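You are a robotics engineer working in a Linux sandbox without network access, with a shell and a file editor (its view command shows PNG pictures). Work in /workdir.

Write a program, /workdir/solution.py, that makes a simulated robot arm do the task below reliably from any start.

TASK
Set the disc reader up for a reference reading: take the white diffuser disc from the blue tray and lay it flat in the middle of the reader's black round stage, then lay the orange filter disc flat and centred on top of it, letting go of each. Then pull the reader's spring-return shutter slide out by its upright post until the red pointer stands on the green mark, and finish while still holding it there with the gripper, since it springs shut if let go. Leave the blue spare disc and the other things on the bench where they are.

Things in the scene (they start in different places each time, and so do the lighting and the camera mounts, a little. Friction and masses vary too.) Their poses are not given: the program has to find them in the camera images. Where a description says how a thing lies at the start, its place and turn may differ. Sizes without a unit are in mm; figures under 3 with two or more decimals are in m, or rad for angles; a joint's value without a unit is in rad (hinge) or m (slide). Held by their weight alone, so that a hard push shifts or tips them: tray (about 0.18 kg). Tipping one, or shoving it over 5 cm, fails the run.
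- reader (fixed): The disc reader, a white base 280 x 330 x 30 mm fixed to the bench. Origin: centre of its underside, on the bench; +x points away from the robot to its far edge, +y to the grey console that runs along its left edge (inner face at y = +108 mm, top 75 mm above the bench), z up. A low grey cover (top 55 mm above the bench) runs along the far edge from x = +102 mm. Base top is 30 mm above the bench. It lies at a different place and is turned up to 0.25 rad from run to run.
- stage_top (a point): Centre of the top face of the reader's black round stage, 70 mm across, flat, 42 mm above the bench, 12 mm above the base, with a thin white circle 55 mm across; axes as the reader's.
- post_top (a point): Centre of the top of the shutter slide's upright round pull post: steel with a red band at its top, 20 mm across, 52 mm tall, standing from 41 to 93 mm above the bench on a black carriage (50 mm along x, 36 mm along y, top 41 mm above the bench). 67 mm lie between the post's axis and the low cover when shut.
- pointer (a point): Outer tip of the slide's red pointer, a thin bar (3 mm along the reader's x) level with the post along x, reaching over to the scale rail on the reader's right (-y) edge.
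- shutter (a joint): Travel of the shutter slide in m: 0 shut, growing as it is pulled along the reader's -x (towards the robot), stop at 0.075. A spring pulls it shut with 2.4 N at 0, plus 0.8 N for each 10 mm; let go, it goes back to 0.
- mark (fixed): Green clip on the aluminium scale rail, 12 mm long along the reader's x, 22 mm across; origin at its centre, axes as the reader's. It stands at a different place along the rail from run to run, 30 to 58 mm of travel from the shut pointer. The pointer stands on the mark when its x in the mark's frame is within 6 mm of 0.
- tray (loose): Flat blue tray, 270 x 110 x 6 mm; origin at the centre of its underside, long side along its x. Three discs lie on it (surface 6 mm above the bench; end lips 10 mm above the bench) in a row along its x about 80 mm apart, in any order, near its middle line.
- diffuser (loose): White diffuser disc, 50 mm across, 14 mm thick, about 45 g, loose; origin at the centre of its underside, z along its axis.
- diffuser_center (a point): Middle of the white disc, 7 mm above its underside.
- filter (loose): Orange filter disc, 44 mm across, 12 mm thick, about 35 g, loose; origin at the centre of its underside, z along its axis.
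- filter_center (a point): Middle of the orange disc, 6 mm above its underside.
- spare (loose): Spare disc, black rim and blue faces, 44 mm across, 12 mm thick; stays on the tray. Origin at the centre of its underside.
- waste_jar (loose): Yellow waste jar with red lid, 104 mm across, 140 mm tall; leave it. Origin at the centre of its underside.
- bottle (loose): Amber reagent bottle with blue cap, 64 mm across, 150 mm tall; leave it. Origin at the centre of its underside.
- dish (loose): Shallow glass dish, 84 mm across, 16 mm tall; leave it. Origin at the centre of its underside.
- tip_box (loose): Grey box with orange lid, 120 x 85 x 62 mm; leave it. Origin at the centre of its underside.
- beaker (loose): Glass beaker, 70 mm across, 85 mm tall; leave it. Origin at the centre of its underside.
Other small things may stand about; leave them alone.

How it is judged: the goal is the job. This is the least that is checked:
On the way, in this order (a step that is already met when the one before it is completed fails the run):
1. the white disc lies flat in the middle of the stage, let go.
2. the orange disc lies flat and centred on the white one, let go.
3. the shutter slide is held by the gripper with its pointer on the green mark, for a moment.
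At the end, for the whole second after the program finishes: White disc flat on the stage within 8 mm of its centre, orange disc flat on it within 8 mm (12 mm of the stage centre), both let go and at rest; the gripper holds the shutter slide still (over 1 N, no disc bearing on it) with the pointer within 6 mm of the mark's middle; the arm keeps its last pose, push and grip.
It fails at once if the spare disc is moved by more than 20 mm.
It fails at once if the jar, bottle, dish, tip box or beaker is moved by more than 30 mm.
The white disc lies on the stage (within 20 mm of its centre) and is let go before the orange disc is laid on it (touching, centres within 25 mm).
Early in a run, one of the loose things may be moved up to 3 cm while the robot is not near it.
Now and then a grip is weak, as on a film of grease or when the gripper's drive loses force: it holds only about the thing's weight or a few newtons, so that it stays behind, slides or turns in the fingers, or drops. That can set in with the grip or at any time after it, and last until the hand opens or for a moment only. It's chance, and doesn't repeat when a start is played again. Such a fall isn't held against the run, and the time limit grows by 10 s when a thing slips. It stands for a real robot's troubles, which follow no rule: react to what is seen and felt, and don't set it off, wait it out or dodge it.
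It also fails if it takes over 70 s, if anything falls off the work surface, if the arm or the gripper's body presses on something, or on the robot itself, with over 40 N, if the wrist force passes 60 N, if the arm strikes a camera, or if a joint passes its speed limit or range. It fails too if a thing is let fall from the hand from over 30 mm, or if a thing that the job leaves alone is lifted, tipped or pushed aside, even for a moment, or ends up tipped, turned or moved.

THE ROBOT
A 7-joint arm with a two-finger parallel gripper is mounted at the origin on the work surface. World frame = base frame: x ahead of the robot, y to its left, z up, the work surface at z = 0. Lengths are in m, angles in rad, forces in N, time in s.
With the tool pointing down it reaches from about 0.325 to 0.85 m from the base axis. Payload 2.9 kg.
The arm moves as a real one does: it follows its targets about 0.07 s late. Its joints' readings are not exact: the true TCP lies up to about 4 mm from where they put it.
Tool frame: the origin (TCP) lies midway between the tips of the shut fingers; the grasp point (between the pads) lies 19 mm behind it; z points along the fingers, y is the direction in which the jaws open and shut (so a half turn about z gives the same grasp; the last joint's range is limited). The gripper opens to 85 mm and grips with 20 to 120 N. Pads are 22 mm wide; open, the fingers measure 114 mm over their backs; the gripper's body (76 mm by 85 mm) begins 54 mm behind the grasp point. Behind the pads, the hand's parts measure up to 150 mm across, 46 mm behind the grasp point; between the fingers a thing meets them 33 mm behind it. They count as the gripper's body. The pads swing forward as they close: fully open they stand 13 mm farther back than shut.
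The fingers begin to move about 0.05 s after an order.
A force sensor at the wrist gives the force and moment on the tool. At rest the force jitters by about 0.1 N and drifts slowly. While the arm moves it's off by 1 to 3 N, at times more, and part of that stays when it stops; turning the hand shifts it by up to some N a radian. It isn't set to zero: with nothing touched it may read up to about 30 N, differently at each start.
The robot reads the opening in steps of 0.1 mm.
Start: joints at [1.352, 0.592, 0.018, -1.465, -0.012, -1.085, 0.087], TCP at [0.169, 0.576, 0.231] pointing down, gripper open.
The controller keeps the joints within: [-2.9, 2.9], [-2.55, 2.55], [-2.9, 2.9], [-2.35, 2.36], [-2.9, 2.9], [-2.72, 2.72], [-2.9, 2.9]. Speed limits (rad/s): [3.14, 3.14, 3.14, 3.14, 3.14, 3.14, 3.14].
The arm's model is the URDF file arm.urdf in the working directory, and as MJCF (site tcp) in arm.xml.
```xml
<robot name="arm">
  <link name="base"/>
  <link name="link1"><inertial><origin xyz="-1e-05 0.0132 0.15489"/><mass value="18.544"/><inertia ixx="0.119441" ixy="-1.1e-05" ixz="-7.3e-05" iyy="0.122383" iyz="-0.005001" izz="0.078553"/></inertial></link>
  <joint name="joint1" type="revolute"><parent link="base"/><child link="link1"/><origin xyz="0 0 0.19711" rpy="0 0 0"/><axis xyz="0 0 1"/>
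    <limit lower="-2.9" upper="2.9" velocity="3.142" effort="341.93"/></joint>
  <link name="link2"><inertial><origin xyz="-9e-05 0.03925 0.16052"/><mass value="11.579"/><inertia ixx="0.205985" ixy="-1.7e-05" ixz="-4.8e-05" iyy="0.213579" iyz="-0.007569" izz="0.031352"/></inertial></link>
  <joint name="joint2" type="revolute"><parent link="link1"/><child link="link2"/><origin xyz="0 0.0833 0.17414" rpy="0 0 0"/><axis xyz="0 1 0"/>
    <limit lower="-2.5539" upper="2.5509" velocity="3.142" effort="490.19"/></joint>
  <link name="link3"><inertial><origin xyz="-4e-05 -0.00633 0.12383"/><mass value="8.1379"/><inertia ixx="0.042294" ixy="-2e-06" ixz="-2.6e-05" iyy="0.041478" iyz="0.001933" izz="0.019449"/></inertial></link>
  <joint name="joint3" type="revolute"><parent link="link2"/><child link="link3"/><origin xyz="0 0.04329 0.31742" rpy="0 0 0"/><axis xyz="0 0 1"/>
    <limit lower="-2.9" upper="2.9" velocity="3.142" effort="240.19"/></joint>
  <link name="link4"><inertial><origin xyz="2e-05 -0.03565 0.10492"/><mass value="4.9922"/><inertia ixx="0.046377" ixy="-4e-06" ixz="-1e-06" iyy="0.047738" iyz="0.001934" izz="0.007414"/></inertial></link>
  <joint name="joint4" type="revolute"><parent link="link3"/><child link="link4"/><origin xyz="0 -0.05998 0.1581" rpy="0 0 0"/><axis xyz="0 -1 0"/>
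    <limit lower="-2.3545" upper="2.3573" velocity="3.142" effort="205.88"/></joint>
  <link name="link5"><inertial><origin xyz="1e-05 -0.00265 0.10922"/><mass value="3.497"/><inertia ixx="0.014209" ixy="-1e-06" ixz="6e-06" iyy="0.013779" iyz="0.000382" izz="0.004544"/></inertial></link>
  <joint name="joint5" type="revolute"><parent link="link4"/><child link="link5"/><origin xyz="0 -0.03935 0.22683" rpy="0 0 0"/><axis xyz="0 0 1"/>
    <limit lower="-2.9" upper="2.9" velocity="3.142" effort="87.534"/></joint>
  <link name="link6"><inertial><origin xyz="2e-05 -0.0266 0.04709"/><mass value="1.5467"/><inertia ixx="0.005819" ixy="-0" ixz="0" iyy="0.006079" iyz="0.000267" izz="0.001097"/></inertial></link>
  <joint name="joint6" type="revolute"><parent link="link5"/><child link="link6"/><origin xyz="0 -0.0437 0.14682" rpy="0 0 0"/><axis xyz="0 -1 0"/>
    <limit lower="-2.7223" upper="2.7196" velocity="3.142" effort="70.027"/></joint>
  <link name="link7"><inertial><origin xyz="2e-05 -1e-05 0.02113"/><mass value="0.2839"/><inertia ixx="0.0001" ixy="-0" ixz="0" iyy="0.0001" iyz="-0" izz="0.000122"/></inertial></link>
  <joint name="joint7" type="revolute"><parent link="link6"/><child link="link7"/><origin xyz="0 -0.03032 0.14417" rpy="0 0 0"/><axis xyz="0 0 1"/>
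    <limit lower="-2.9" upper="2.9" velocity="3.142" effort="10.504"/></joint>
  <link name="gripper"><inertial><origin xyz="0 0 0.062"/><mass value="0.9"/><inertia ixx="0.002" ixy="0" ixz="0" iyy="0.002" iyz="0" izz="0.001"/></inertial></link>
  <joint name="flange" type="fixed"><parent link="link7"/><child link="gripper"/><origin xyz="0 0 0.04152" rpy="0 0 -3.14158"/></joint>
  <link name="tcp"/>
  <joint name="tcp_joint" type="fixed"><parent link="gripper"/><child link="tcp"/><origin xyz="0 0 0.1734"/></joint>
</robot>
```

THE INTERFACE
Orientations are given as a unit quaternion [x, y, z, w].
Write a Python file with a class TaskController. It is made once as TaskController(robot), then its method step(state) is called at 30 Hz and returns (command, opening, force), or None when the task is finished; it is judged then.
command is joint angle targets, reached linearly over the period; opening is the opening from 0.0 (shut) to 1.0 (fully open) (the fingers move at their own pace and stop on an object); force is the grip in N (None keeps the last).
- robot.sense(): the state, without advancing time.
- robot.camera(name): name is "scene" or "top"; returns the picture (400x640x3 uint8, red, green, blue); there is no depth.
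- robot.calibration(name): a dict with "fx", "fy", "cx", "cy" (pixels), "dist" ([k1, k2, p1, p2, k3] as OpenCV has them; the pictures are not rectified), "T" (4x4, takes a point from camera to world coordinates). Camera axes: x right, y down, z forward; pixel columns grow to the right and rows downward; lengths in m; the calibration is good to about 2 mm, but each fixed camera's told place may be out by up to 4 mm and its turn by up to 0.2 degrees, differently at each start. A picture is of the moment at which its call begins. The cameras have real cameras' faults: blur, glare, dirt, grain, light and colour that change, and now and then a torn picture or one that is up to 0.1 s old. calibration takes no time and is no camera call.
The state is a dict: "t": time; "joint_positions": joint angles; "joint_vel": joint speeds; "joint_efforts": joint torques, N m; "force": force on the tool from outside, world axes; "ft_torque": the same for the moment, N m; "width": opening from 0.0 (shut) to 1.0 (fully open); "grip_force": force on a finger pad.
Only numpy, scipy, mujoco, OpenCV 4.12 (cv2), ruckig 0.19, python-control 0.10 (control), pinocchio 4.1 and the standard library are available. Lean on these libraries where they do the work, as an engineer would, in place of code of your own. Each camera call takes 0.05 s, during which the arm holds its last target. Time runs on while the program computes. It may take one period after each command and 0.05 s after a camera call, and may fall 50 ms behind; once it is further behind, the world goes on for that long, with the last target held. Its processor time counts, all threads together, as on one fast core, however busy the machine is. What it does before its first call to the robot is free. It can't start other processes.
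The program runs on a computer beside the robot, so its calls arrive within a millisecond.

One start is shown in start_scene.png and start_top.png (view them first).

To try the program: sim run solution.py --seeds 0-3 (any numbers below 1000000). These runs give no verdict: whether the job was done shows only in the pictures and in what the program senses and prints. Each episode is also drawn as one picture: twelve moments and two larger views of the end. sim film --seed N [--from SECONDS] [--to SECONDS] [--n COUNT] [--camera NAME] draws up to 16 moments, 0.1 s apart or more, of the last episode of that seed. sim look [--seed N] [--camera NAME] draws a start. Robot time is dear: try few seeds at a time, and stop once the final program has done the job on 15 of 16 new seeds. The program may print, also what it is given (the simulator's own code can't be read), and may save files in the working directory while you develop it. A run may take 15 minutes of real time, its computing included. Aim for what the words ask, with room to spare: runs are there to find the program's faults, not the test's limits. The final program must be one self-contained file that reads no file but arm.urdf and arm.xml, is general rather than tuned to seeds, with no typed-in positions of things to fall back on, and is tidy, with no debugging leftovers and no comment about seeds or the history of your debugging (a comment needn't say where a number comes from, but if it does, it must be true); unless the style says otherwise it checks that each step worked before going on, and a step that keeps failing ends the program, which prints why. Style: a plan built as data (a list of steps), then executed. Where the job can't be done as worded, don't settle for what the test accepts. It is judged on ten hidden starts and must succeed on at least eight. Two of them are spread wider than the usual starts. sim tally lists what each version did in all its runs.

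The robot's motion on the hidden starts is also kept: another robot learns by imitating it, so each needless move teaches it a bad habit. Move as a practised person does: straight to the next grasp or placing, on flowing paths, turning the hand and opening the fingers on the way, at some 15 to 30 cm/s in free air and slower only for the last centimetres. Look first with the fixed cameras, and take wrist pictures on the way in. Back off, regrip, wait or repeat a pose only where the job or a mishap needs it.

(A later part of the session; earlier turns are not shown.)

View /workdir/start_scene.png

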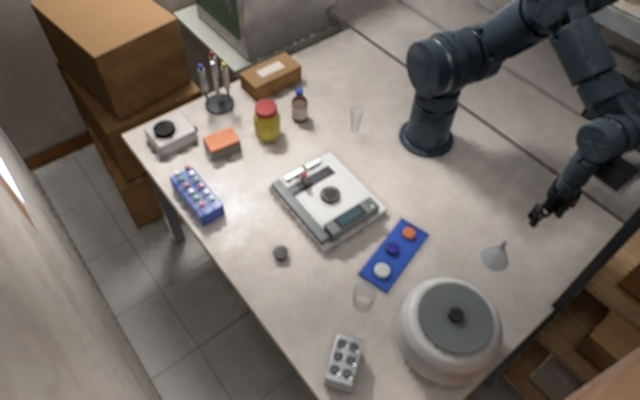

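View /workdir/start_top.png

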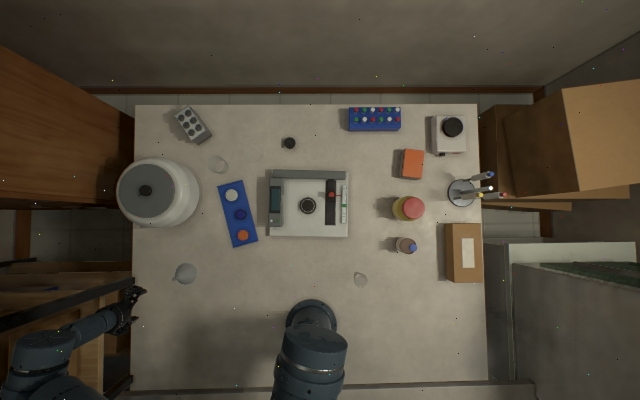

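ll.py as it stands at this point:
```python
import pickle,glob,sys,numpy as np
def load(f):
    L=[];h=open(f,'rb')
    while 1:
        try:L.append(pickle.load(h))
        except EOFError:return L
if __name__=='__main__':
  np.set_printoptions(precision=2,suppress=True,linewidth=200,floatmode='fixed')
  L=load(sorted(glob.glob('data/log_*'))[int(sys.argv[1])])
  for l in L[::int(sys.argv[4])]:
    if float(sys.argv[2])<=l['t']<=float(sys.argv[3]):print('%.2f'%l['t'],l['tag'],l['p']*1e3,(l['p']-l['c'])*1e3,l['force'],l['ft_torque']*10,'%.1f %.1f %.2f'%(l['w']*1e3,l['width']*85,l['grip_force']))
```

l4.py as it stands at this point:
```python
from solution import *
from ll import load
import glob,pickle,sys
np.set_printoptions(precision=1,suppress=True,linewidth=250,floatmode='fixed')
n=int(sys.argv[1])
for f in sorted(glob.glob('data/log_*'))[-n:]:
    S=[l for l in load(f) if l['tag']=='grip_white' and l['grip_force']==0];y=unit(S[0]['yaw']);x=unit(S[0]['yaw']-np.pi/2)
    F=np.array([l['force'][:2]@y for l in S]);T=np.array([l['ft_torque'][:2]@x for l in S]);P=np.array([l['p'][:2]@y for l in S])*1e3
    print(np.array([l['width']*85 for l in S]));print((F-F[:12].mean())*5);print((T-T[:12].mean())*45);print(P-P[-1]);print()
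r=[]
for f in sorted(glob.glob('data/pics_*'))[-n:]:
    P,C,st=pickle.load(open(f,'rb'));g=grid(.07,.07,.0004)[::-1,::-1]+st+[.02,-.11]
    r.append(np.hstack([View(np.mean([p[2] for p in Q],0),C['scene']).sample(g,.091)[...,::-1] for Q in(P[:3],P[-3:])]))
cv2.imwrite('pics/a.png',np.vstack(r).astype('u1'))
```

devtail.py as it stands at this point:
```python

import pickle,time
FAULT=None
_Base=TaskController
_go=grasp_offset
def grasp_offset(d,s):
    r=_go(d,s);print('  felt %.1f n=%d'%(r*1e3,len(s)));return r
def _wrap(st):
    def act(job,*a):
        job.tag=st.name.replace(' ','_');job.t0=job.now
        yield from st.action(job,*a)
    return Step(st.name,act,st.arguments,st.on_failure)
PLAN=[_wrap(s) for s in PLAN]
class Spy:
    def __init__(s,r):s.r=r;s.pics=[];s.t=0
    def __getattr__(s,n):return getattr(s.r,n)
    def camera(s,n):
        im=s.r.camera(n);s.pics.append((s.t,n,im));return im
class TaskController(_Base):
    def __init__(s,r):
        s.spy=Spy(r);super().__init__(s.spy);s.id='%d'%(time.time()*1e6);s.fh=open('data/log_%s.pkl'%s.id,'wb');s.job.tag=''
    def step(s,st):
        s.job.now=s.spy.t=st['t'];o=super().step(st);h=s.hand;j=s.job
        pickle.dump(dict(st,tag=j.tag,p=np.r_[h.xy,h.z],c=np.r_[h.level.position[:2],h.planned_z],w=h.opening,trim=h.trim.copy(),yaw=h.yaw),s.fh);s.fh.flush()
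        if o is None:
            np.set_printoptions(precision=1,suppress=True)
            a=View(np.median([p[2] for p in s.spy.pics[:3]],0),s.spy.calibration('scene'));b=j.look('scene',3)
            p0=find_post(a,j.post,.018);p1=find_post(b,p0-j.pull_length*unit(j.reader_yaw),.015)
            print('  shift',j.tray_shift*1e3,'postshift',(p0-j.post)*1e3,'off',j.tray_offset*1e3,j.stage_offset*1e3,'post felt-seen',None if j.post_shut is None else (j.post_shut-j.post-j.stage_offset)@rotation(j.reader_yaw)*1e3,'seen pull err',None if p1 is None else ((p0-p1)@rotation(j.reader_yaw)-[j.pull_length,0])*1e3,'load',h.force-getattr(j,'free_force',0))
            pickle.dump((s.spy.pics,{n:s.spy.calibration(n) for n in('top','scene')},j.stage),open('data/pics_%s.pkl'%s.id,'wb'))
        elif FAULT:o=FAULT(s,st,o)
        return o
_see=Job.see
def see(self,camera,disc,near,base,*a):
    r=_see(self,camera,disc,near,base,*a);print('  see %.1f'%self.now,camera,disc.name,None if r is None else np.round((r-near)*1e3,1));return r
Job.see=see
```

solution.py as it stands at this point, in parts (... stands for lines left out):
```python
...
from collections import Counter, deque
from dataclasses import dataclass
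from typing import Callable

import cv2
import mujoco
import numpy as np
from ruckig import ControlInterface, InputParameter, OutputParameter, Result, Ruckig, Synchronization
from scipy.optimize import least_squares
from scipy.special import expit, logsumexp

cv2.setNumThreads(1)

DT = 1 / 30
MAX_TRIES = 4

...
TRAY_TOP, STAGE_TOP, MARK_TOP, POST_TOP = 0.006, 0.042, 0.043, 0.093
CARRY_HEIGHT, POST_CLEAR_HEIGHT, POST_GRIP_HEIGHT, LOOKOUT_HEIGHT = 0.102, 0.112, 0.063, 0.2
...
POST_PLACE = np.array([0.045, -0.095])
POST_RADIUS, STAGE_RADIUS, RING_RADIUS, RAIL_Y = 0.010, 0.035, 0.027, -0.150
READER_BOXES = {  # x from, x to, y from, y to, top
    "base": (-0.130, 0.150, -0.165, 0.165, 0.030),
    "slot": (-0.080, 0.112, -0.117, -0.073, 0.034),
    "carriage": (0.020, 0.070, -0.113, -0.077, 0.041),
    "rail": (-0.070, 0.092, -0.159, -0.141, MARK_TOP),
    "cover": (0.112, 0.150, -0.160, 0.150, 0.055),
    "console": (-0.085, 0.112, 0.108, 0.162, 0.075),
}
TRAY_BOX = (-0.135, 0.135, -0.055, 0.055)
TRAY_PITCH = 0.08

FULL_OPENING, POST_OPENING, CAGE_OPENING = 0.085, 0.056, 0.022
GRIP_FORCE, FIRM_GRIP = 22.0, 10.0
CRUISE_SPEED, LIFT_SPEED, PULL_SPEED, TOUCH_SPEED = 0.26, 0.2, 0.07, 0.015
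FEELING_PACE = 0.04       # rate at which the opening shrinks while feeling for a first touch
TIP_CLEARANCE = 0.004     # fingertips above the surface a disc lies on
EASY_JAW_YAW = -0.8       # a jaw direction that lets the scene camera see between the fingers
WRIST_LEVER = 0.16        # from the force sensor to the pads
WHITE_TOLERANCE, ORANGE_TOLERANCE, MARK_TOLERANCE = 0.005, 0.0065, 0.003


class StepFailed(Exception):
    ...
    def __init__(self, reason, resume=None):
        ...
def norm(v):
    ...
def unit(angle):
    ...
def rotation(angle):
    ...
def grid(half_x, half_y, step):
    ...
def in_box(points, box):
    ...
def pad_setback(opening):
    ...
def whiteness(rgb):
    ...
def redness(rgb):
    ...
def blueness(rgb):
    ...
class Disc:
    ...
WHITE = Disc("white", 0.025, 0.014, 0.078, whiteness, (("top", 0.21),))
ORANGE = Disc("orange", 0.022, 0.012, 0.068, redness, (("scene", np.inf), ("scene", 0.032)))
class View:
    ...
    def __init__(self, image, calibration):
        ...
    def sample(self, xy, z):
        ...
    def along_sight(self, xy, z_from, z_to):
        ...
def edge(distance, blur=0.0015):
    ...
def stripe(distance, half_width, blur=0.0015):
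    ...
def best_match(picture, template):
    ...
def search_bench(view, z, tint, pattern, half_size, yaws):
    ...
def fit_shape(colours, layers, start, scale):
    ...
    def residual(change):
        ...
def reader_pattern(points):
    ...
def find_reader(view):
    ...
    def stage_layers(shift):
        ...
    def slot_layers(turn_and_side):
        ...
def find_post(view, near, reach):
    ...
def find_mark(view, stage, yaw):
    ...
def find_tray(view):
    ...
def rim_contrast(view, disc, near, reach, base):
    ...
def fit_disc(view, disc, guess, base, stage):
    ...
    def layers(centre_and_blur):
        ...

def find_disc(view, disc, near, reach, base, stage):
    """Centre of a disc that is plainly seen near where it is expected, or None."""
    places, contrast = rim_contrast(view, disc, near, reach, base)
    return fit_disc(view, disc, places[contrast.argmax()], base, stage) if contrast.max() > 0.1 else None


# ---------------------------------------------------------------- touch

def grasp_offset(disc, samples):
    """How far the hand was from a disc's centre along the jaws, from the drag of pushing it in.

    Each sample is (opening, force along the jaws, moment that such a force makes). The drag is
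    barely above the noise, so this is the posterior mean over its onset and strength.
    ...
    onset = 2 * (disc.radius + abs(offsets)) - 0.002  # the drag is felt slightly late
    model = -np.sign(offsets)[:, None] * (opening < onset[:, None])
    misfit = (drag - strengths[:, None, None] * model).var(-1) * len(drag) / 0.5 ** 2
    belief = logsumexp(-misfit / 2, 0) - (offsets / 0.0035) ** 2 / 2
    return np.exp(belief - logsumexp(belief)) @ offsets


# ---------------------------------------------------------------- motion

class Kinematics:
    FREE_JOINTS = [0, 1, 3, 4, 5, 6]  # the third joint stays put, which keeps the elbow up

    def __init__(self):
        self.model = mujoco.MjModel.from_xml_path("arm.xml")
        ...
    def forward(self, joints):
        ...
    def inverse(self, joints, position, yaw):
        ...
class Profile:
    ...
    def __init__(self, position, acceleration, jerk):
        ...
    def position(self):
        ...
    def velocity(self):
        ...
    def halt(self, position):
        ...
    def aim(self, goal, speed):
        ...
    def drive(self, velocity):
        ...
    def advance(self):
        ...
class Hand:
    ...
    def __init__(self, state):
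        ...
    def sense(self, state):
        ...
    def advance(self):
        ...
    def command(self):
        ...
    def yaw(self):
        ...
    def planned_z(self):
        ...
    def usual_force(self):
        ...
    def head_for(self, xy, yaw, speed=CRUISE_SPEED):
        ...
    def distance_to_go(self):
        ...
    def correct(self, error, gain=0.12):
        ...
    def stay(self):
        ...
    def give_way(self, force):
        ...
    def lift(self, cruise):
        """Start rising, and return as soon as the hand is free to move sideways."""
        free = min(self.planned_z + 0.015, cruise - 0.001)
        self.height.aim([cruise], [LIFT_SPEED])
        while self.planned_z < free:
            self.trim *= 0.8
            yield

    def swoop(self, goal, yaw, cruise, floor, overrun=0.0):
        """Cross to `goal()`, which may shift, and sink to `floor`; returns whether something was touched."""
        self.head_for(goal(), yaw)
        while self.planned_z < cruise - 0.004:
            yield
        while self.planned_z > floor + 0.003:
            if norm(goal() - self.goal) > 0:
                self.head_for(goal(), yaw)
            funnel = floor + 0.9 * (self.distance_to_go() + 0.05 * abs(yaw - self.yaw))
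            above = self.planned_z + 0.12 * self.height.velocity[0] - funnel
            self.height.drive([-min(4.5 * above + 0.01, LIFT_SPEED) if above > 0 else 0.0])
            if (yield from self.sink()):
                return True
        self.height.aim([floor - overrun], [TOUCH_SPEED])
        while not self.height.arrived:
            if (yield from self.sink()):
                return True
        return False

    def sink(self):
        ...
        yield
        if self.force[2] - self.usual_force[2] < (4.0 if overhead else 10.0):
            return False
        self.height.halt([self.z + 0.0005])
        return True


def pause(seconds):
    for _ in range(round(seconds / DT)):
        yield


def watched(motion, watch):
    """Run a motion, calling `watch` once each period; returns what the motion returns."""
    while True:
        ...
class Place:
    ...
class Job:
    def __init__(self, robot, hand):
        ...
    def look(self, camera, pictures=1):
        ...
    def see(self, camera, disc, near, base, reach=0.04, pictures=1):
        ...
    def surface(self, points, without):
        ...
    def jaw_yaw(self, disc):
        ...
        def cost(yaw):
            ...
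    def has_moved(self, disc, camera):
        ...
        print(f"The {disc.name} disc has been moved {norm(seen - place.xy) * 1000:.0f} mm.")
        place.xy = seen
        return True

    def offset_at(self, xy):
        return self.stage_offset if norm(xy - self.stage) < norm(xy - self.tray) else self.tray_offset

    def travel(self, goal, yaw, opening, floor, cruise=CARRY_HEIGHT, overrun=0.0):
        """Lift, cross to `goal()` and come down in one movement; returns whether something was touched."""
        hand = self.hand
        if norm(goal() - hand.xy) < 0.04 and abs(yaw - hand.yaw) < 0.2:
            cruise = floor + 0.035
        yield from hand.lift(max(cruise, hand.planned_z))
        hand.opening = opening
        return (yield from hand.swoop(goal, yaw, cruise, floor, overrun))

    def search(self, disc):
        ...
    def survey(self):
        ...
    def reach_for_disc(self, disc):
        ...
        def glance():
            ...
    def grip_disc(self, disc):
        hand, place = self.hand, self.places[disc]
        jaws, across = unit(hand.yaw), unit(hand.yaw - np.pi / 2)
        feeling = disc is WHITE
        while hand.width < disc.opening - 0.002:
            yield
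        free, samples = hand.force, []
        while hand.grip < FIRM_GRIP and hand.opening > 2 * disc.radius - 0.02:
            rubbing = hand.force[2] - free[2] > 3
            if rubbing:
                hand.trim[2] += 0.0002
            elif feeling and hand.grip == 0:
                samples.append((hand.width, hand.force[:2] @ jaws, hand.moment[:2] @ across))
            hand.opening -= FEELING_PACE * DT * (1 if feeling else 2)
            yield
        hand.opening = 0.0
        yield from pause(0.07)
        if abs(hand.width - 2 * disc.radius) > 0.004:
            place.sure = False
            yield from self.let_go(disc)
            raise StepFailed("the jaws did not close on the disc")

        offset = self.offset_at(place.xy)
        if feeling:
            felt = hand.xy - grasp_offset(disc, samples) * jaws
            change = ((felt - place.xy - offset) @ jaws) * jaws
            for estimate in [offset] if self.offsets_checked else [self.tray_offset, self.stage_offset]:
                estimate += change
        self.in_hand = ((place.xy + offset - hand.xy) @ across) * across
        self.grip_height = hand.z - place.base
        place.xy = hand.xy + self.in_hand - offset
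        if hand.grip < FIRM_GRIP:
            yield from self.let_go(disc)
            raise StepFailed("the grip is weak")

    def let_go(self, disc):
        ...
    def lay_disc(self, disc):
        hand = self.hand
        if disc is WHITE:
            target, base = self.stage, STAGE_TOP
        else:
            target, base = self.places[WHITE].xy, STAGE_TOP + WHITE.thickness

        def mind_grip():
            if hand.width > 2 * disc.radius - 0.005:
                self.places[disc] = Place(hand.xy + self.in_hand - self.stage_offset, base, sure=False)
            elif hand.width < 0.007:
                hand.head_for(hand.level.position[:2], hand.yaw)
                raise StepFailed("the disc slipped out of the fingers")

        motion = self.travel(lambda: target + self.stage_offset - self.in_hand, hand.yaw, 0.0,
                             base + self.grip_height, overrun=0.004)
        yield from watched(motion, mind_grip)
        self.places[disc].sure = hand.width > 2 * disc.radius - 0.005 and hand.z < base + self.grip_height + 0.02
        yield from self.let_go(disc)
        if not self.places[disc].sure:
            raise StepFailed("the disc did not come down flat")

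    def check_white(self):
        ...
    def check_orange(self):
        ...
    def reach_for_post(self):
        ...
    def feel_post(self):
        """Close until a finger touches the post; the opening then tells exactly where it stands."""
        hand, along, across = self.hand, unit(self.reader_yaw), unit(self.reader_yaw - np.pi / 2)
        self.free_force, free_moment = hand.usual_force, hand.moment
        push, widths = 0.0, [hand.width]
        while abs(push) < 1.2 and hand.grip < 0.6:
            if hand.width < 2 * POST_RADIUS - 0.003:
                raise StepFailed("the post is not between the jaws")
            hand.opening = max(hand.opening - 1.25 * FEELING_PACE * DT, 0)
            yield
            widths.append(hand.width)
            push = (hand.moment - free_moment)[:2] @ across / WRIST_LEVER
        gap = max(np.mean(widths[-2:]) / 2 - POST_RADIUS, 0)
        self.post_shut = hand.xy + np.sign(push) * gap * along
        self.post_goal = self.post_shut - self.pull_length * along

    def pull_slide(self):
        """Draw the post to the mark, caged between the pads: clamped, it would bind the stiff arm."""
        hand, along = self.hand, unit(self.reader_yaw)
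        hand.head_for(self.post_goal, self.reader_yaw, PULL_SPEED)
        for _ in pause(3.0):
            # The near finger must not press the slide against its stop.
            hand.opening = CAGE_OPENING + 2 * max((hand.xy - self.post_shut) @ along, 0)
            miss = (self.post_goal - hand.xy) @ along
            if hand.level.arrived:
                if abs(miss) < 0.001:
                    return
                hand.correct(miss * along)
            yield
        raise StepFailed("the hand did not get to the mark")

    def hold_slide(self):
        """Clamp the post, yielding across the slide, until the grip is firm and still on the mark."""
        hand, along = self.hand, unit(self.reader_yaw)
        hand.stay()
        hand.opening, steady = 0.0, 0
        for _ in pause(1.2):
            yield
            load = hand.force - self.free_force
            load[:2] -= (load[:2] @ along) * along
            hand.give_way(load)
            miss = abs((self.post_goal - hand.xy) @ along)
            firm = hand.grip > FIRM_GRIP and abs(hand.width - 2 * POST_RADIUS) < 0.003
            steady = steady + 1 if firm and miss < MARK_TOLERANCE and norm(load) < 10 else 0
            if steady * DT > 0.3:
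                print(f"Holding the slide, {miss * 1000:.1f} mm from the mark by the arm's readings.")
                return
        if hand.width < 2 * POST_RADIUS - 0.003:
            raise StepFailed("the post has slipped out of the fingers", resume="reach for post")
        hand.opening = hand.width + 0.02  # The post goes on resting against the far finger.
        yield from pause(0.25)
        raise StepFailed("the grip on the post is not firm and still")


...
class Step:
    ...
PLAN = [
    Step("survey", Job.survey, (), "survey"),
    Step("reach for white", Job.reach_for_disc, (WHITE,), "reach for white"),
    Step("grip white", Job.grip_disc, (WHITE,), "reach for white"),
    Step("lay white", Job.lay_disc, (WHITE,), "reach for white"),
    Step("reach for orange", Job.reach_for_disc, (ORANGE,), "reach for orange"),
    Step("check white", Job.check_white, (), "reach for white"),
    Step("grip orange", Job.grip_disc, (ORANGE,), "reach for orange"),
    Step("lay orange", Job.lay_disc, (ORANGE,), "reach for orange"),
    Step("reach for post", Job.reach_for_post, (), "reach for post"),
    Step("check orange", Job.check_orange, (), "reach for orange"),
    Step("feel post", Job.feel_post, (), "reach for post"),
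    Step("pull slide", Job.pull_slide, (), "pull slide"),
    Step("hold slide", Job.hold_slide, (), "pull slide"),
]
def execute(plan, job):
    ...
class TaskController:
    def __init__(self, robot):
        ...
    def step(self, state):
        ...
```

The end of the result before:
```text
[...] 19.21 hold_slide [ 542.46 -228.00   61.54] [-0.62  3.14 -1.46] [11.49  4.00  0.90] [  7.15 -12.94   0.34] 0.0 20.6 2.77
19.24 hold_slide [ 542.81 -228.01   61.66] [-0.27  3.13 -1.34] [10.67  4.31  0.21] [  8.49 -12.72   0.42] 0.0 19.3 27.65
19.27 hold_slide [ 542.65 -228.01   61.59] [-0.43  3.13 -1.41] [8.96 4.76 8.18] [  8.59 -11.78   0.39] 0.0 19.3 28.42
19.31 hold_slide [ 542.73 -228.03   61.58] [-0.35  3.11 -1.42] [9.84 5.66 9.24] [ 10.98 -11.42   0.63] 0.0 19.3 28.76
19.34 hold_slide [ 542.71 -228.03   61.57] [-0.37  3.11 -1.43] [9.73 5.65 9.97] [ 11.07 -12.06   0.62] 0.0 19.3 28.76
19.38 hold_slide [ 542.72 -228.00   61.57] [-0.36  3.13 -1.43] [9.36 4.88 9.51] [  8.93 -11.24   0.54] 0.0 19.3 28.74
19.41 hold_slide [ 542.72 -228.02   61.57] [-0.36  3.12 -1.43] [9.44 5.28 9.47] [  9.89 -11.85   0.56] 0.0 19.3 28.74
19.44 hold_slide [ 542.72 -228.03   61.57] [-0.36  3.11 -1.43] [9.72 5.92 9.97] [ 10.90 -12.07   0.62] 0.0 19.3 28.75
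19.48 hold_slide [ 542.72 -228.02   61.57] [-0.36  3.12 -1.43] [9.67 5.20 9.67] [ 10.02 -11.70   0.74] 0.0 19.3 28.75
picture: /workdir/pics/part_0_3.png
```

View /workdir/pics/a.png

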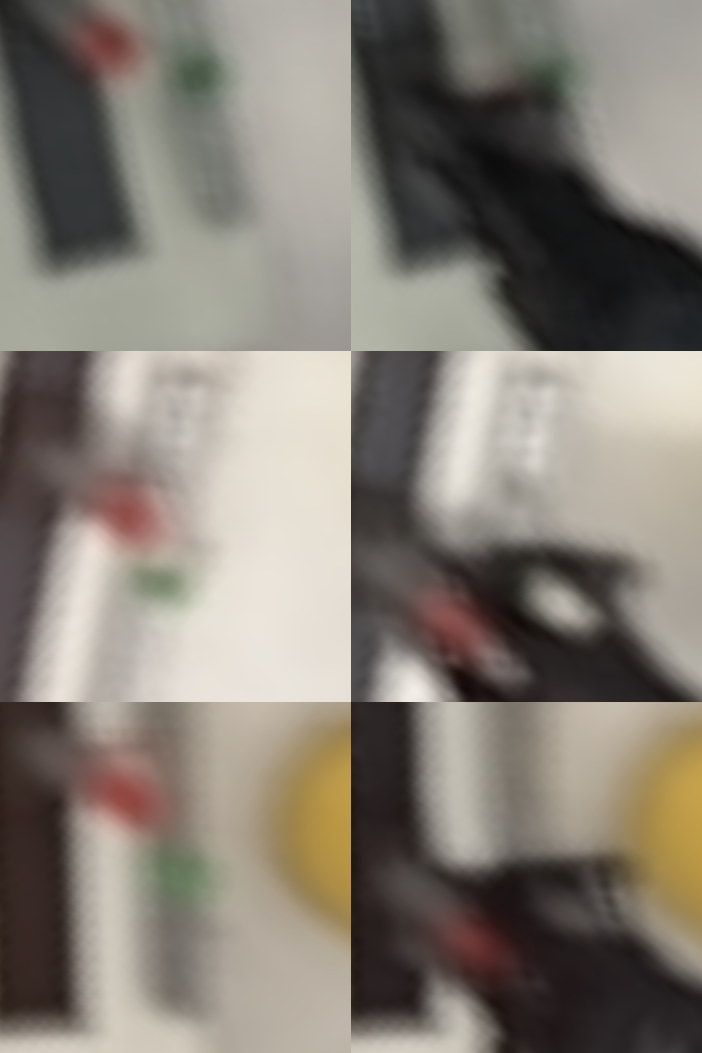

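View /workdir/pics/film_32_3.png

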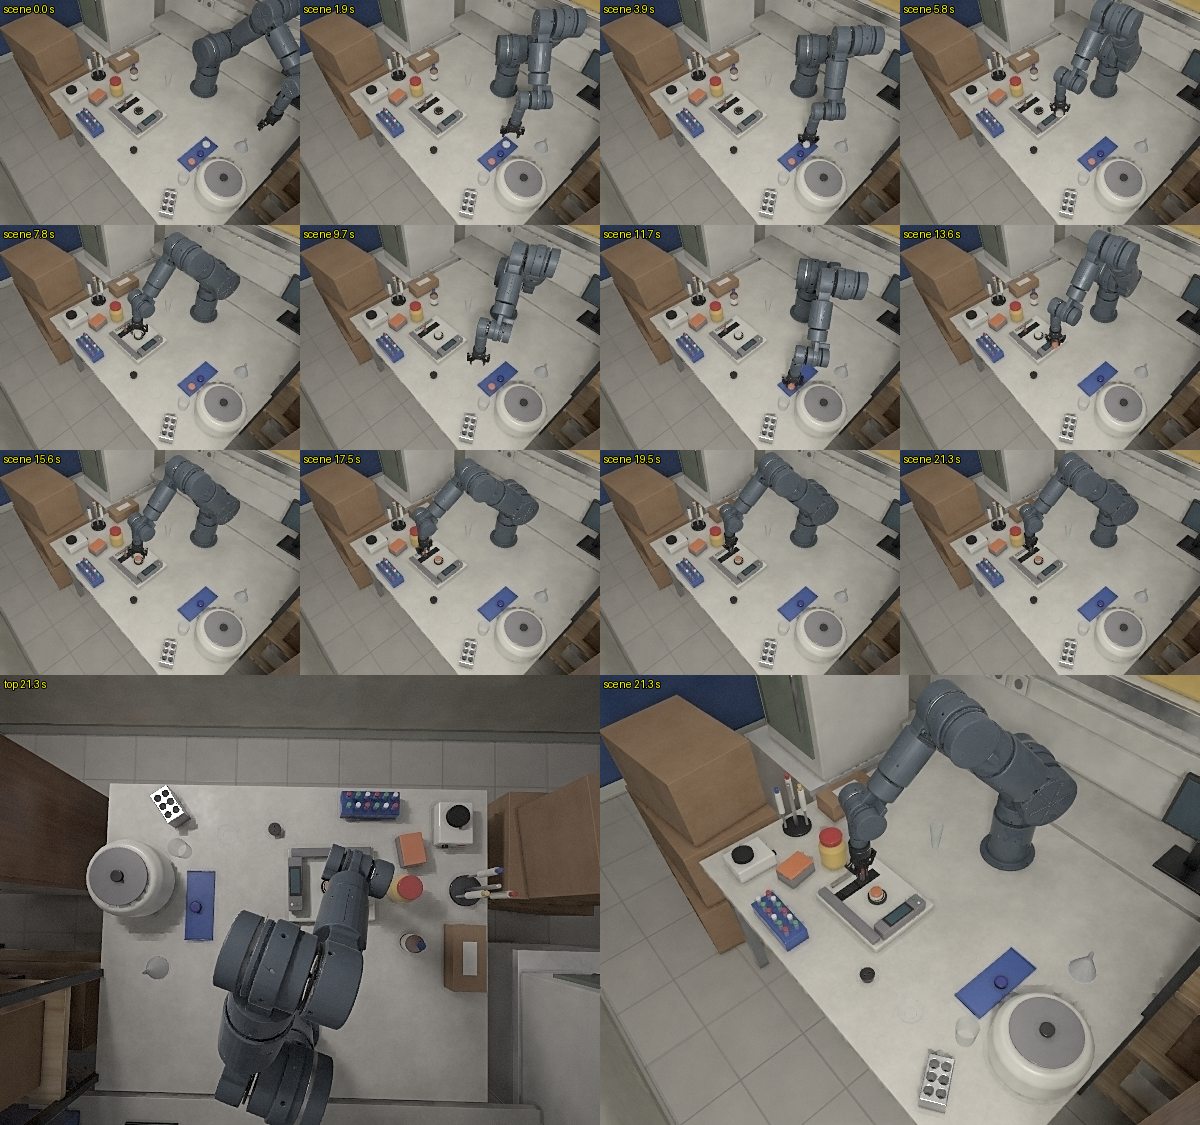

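```bash
cd /workdir; cat > l5.py <<'E'
from solution import *
from ll import load
import glob,pickle,sys,itertools
np.set_printoptions(precision=2,suppress=True,linewidth=250,floatmode='fixed')
for f in sorted(glob.glob('data/log_*'))[2:]:
    print(f)
    for tag,S in itertools.groupby(load(f),key=lambda l:l['tag']):
        if tag.startswith('close') or tag in('grip_white','grip_orange'):
            S=list(S);print('  ',tag,[(round(l['width']*85,1),round(l['grip_force'],3)) for l in S if l['grip_force']>0 and l['grip_force']<15])
E
python l5.py | sed 's/np.float64//g'
```

```text
data/log_1799216651915.pkl
   close0 [(63.8, 0.268), (49.3, 9.026)]
   close1 [(49.3, 8.514)]
   close2 [(54.5, 0.162), (49.3, 8.18)]
   close3 [(49.3, 8.185)]
   close4 [(62.5, 0.321), (49.3, 8.67)]
data/log_1799216651917.pkl
   close0 [(51.9, 0.108), (49.3, 8.849)]
   close1 [(59.9, 0.244), (57.1, 0.067), (54.5, 0.001), (49.3, 8.545)]
   close2 [(51.9, 0.0), (49.3, 7.964)]
   close3 [(54.5, 0.277), (51.9, 0.088), (49.3, 8.274)]
   close4 [(61.2, 0.059), (49.3, 8.89)]
data/log_1799216652461.pkl
   close0 [(53.2, 0.185), (49.3, 8.931)]
   close1 [(49.3, 8.549)]
   close2 [(54.5, 0.324), (49.3, 8.232)]
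   close3 [(49.3, 8.181)]
   close4 [(49.3, 8.636)]
data/log_1799217218563681.pkl
   grip_white [(54.5, 0.008), (49.3, 9.388)]
   grip_orange [(50.7, 0.504), (48.1, 0.007), (45.5, 0.336)]
data/log_1799217220211695.pkl
   grip_white [(49.3, 9.493)]
   grip_orange [(45.5, 0.063)]
data/log_1799217546837362.pkl
   grip_white [(58.6, 0.017), (49.3, 9.612)]
   grip_orange [(50.7, 0.016), (48.1, 0.481), (45.5, 0.136)]
data/log_1799217546911575.pkl
   grip_white [(53.2, 0.186), (50.4, 0.022), (49.3, 9.619)]
   grip_orange [(48.1, 0.484), (45.5, 0.469)]
data/log_1799217547033698.pkl
   grip_white [(51.9, 0.164), (49.3, 9.574)]
   grip_orange [(50.7, 0.266), (48.1, 0.056), (45.5, 0.404)]
```

```bash
cd /workdir; cat > l6.py <<'E'
from solution import *
from ll import load
import glob,pickle,sys
np.set_printoptions(precision=2,suppress=True,linewidth=250,floatmode='fixed')
for f in sorted(glob.glob('data/log_*'))[-5:]:
    L=load(f);i=[k for k,l in enumerate(L) if l['tag']=='grip_orange'];S=[l for l in L[i[0]-1:i[-1]] if l['grip_force']<3];y=unit(S[0]['yaw']);x=unit(S[0]['yaw']-np.pi/2)
    F=np.array([l['force'][:2]@y for l in S]);T=np.array([l['ft_torque'][:2]@x for l in S])
    print(np.array([[l['width']*85 for l in S],[l['grip_force'] for l in S],(F-F[:8].mean())*5,(T-T[:8].mean())*45]))
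E
python l6.py
```

```text
[[68.01 68.01 68.01 66.55 64.08 61.47 58.71 56.09 53.48 50.72 48.10 45.48]
 [ 0.00  0.00  0.00  0.00  0.00  0.00  0.00  0.00  0.00  0.50  0.01  0.34]
 [ 0.91  1.51 -0.06 -1.61 -0.13  1.16 -0.46 -1.32 -0.28 -0.28  4.20  1.80]
 [-0.14 -0.02 -0.69 -0.33  0.15  0.68  0.29  0.07  0.45  6.82  1.98  5.03]]
[[68.01 68.01 68.01 66.55 64.08 61.47 58.71 56.09 53.48 50.72 48.10 45.48]
 [ 0.00  0.00  0.00  0.00  0.00  0.00  0.00  0.00  0.00  0.00  0.00  0.06]
 [ 0.40  0.87  1.48 -0.71 -0.55 -0.94  0.17 -0.73 -0.67 -0.98 -1.18  0.32]
 [-0.17  1.23  0.01  0.24 -0.73 -0.70  0.02  0.11 -0.37  0.21  0.11  2.91]]
[[68.01 68.01 68.01 66.55 64.08 61.47 58.71 56.09 53.48 50.72 48.10 45.48]
 [ 0.00  0.00  0.00  0.00  0.00  0.00  0.00  0.00  0.00  0.02  0.48  0.14]
 [-0.23  0.81  0.94  0.36 -0.33 -1.64 -0.26  0.35  1.23  4.35  2.29  3.06]
 [-0.10 -0.10 -0.18  0.19  0.44 -0.86  0.02  0.60  0.45  3.90  8.46  3.63]]
[[68.01 68.01 68.01 66.55 64.08 61.47 58.71 56.09 53.48 50.72 48.10 45.48]
 [ 0.00  0.00  0.00  0.00  0.00  0.00  0.00  0.00  0.00  0.00  0.48  0.47]
 [ 1.59  1.43  0.38 -0.61 -0.72 -1.14 -0.54 -0.39 -0.81 -0.32  0.72  0.10]
 [-0.23 -0.35  0.49 -0.14  0.11 -0.02  0.01  0.14  0.62  0.67  6.85  7.10]]
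[[68.01 68.01 68.01 66.55 64.08 61.47 58.71 56.09 53.48 50.72 48.10 45.48]
 [ 0.00  0.00  0.00  0.00  0.00  0.00  0.00  0.00  0.00  0.27  0.06  0.40]
 [-3.19  1.38  1.93  0.53  0.47  0.02 -0.87 -0.27  0.60 -2.66 -1.83 -1.59]
 [-1.00  0.71  1.00  0.84 -0.17 -1.31 -0.46  0.40 -0.15 -5.26 -3.16 -6.62]]
```

```bash
cd /workdir; head -8 ed.py > edh.py; cat edh.py > ed.py; cat >> ed.py <<'E'
B("# ---------------------------------------------------------------- touch","# ---------------------------------------------------------------- motion","")
R("import expit, logsumexp","import expit")
R("CRUISE_SPEED, LIFT_SPEED, PULL_SPEED, TOUCH_SPEED = 0.26, 0.2, 0.07, 0.015","CRUISE_SPEED, LIFT_SPEED, SINK_SPEED, PULL_SPEED = 0.25, 0.2, 0.17, 0.07")
B("FEELING_PACE =","TIP_CLEAR","DISC_PACE, POST_PACE = 0.08, 0.05  # how fast the opening shrinks while feeling for a first touch\n")
R('''    def swoop(self, goal, yaw, cruise, floor, overrun=0.0):
        """Cross to `goal()`, which may shift, and sink to `floor`; returns whether something was touched."""
''','''    def swoop(self, goal, yaw, cruise, floor, to_touch):
        """Cross to `goal()`, which may shift, and sink to `floor`; returns whether something was touched."""
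        last_speed, overrun = (0.016, 0.004) if to_touch else (0.028, 0.0)
''')
R("-min(4.5 * above + 0.01, LIFT_SPEED)","-min(4.5 * above + 0.7 * last_speed, SINK_SPEED)")
R("[TOUCH_SPEED]","[last_speed]")
R("cruise=CARRY_HEIGHT, overrun=0.0","cruise=CARRY_HEIGHT, to_touch=False")
R("cruise, floor, overrun))","cruise, floor, to_touch))")
R("overrun=0.004)","to_touch=True)")
R('''

def pause(''','''
    def feel(self, radius, pace):
        """Close until a finger meets a round thing; returns where its centre lies along the jaws.

        The opening at the first pad contact gives the distance, the wrist moment the side.
        Returns None if nothing is met, or if the fingertips rub on the surface below.
        """
        across = unit(self.yaw - np.pi / 2)
        weight, free_pushes, push, gap = self.usual_force[2], [], 0.0, None
        while self.opening > 2 * radius - 0.016 and self.grip < 3 and abs(push) < 0.6:
            if gap is None:
                free_pushes.append(self.moment[:2] @ across / WRIST_LEVER)
            width = self.width
            self.opening = max(self.opening - pace * DT, 0)
            yield
            if gap is None and self.grip > 0:
                gap = max((width + self.width) / 4 - radius, 0)
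            if gap is not None:
                push += self.moment[:2] @ across / WRIST_LEVER - np.median(free_pushes)
            if self.force[2] - weight > 3 and self.width > 2 * radius + 0.002 and abs(push) < 2:
                self.trim[2] += 0.0015
                return None
        return None if gap is None else self.xy + np.sign(push) * gap * unit(self.yaw)


def pause(''')
R("returns where its centre lies along the jaws.","returns the point between the jaws level with its centre.")
R('"""Close until a finger meets a round thing; returns the point between the jaws level with its centre.','"""Close until a finger meets a round thing; returns where on the jaws\' line its centre was.')
B("        feeling = disc is WHITE","        if abs(hand.width - 2 * disc.radius) > 0.004",'''        while hand.width < disc.opening - 0.002:
            yield
        felt = yield from hand.feel(disc.radius, DISC_PACE)
        hand.opening = 0.0
        for _ in pause(0.5):
            yield
            if hand.grip > FIRM_GRIP:
                break
''')
R('''        if feeling:
            felt = hand.xy - grasp_offset(disc, samples) * jaws
''','''        if felt is not None:
''')
B("        hand, along, across = self.hand, unit(self.reader_yaw), unit(self.reader_yaw - np.pi / 2)\n        self.free_force","    def pull_slide",'''        self.free_force = self.hand.usual_force
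        self.post_shut = yield from self.hand.feel(POST_RADIUS, POST_PACE)
        if self.post_shut is None:
            raise StepFailed("the post is not between the jaws")
        self.post_goal = self.post_shut - self.pull_length * unit(self.reader_yaw)

''')
R("norm(load) < 10","norm(load) < 15");R("pause(1.2)","pause(1.5)")
open('solution.py','w').write(s)
E
python ed.py; python - <<'E'
s=open('devtail.py').read()
a=s.index('_go=');b=s.index('def _wrap')
s=s[:a]+'''_feel=Hand.feel
def feel(h,r,p):
    x=yield from _feel(h,r,p);print('  felt',None if x is None else round((x-h.xy)@unit(h.yaw)*1e3,1),'yaw %.2f z %.1f'%(h.yaw,h.z*1e3));return x
Hand.feel=feel
'''+s[b:]
s=s.replace("j.post_shut is None","getattr(j,'post_shut',None) is None")
s=s.replace("r=_see(self,camera,disc,near,base,*a);print","r=_see(self,camera,disc,near,base,*a)\n    if r is None or norm(r-near)>.0015:print")
open('devtail.py','w').write(s)
E
cat solution.py devtail.py > dev.py; sim run dev.py --seeds 4-9 | grep -v drawn
```

```text
seed 4: ran (35.13 s, 0.45 s of it while the program computed)
  peaks (forces smoothed over 0.04 s; joint_speed as a share of its limit): {'wrist_N': 17.45, 'joint_speed': 0.45}
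  printed:
    The mark is 41.1 mm from the shut pointer.
      felt 2.0 yaw -0.90 z 6.7
    Step 'check white' failed: the white disc is not on the stage.
    Found the white disc 1 mm from where it was last known.
      felt -0.7 yaw -0.80 z 43.4
    Step 'check white' failed: the white disc is not on the stage.
    Found the white disc 1 mm from where it was last known.
      felt 0.0 yaw -0.80 z 43.4
      see 26.9 top white [ 1.4 -0.7]
    The white disc lies 1.6 mm from the middle of the stage.
      felt -2.7 yaw -0.80 z 8.1
      see 31.8 scene orange [1.5 0.7]
    The orange disc lies 1.6 mm from the middle of the white one.
      felt 4.6 yaw -0.21 z 63.2
    Holding the slide, 0.2 mm from the mark by the arm's readings.
    Done.
      shift [-0.7  2. ] postshift [3.  0.5] off [-0.1 -0.1] [ 0.2 -1.1] post felt-seen [ 1.5 -1.3] seen pull err [ 0.8 -3.9] load [6.8 2.4 7.1]
seed 5: ran (21.63 s, 0.78 s of it while the program computed)
  peaks (forces smoothed over 0.04 s; joint_speed as a share of its limit): {'wrist_N': 9.41, 'joint_speed': 0.6}
  printed:
    The mark is 55.5 mm from the shut pointer.
      felt 0.7 yaw -1.10 z 7.5
      see 10.9 scene orange [2.4 1.2]
      see 11.5 top white [-1.1 -1.4]
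    The white disc lies 1.8 mm from the middle of the stage.
      felt -2.7 yaw -1.10 z 8.3
      see 17.6 scene orange [ 2.  -0.7]
    The orange disc lies 2.1 mm from the middle of the white one.
      felt 4.6 yaw -0.11 z 63.0
    Holding the slide, 0.7 mm from the mark by the arm's readings.
    Done.
      shift [-0.3 -2. ] postshift [ 5.5 -1. ] off [-0.5 -0.1] [ 0.5 -1.1] post felt-seen [ 1.1 -1.5] seen pull err [1.8 1.7] load [ 7.5  1.1 -2.2]
seed 6: ran (25.63 s, 0.68 s of it while the program computed)
  peaks (forces smoothed over 0.04 s; joint_speed as a share of its limit): {'wrist_N': 13.17, 'joint_speed': 0.63}
  printed:
    The mark is 30.0 mm from the shut pointer.
      felt 0.7 yaw -0.80 z 6.8
      see 10.5 top white [ 2.4 -0.6]
    The white disc lies 2.5 mm from the middle of the stage.
      felt -0.1 yaw -1.00 z 8.1
    Found the orange disc 0 mm from where it was last known.
      felt 5.4 yaw -0.06 z 62.7
    Holding the slide, 1.7 mm from the mark by the arm's readings.
    Done.
      shift [7.2 1.4] postshift [8. 3.] off [2.1 1.9] [0.6 1.5] post felt-seen [-0.1 -0.9] seen pull err [ 1.2 -3.9] load [4.8 1.8 2.4]
seed 7: ran (39.26 s, 0.61 s of it while the program computed)
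  peaks (forces smoothed over 0.04 s; joint_speed as a share of its limit): {'wrist_N': 14.53, 'joint_speed': 0.29}
  printed:
    The mark is 49.5 mm from the shut pointer.
      felt 0.0 yaw -0.80 z 7.0
    Step 'check white' failed: the white disc is not on the stage.
    Found the white disc 1 mm from where it was last known.
      felt 0.0 yaw -0.80 z 43.2
    Step 'check white' failed: the white disc is not on the stage.
    Found the white disc 1 mm from where it was last known.
      felt 0.0 yaw -0.80 z 43.3
    Step 'check white' failed: the white disc is not on the stage.
    Found the white disc 1 mm from where it was last known.
      felt -0.7 yaw -0.80 z 43.7
    Step 'check white' failed: the white disc is not on the stage.
    Giving up: it has failed 4 times.
      shift [-1.4  3.8] postshift [-1.5  3. ] off [-0.3  0.9] [-0.3  0.9] post felt-seen None seen pull err None load [ 1.9 -8.3  0.9]
seed 8: ran (25.5 s, 0.12 s of it while the program computed)
  peaks (forces smoothed over 0.04 s; joint_speed as a share of its limit): {'wrist_N': 9.46, 'joint_speed': 0.59}
  printed:
    The mark is 33.4 mm from the shut pointer.
      felt -0.7 yaw -0.80 z 6.9
      see 10.8 top white [-0.5 -1.9]
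    The white disc lies 2.0 mm from the middle of the stage.
      felt -0.1 yaw -1.10 z 8.3
      see 16.5 scene orange None
      see 16.5 scene orange None
    Found the orange disc 2 mm from where it was last known.
      felt 4.6 yaw 0.15 z 63.0
    Holding the slide, 0.8 mm from the mark by the arm's readings.
    Done.
      shift [ 3.5 -0.4] postshift [4.5 1. ] off [-0.6  2.1] [0.7 3.2] post felt-seen [-0.8 -0.4] seen pull err [ 3.6 -3.1] load [4.7 2.5 6.1]
seed 9: ran (50.48 s, 0.23 s of it while the program computed)
  peaks (forces smoothed over 0.04 s; joint_speed as a share of its limit): {'wrist_N': 17.25, 'joint_speed': 0.6}
  printed:
    The mark is 37.4 mm from the shut pointer.
      felt 0.0 yaw -0.80 z 6.9
    Step 'check white' failed: the white disc is not on the stage.
    Found the white disc 2 mm from where it was last known.
      felt 3.4 yaw -0.80 z 42.7
    Step 'check white' failed: the white disc is not on the stage.
    Found the white disc 0 mm from where it was last known.
      felt -2.0 yaw -0.80 z 42.7
      see 32.4 scene orange [0.8 1.3]
      see 33.0 top white [-2.4  3.4]
    The white disc lies 4.1 mm from the middle of the stage.
      felt -1.4 yaw -0.80 z 8.0
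      see 39.4 scene orange [ 2.  -0.1]
    The orange disc lies 2.0 mm from the middle of the white one.
      felt 2.9 yaw 0.14 z 63.2
    Step 'pull slide' failed: the hand did not get to the mark.
    Step 'pull slide' failed: the hand did not get to the mark.
    Holding the slide, 2.1 mm from the mark by the arm's readings.
    Done.
      shift [-5.8  2.1] postshift [-2.  9.] off [-4.7  3.3] [-3.7  1.7] post felt-seen [-1.4 -1.9] seen pull err [ 5.9 -1.3] load [5.5 3.8 0.2]
6 run
```

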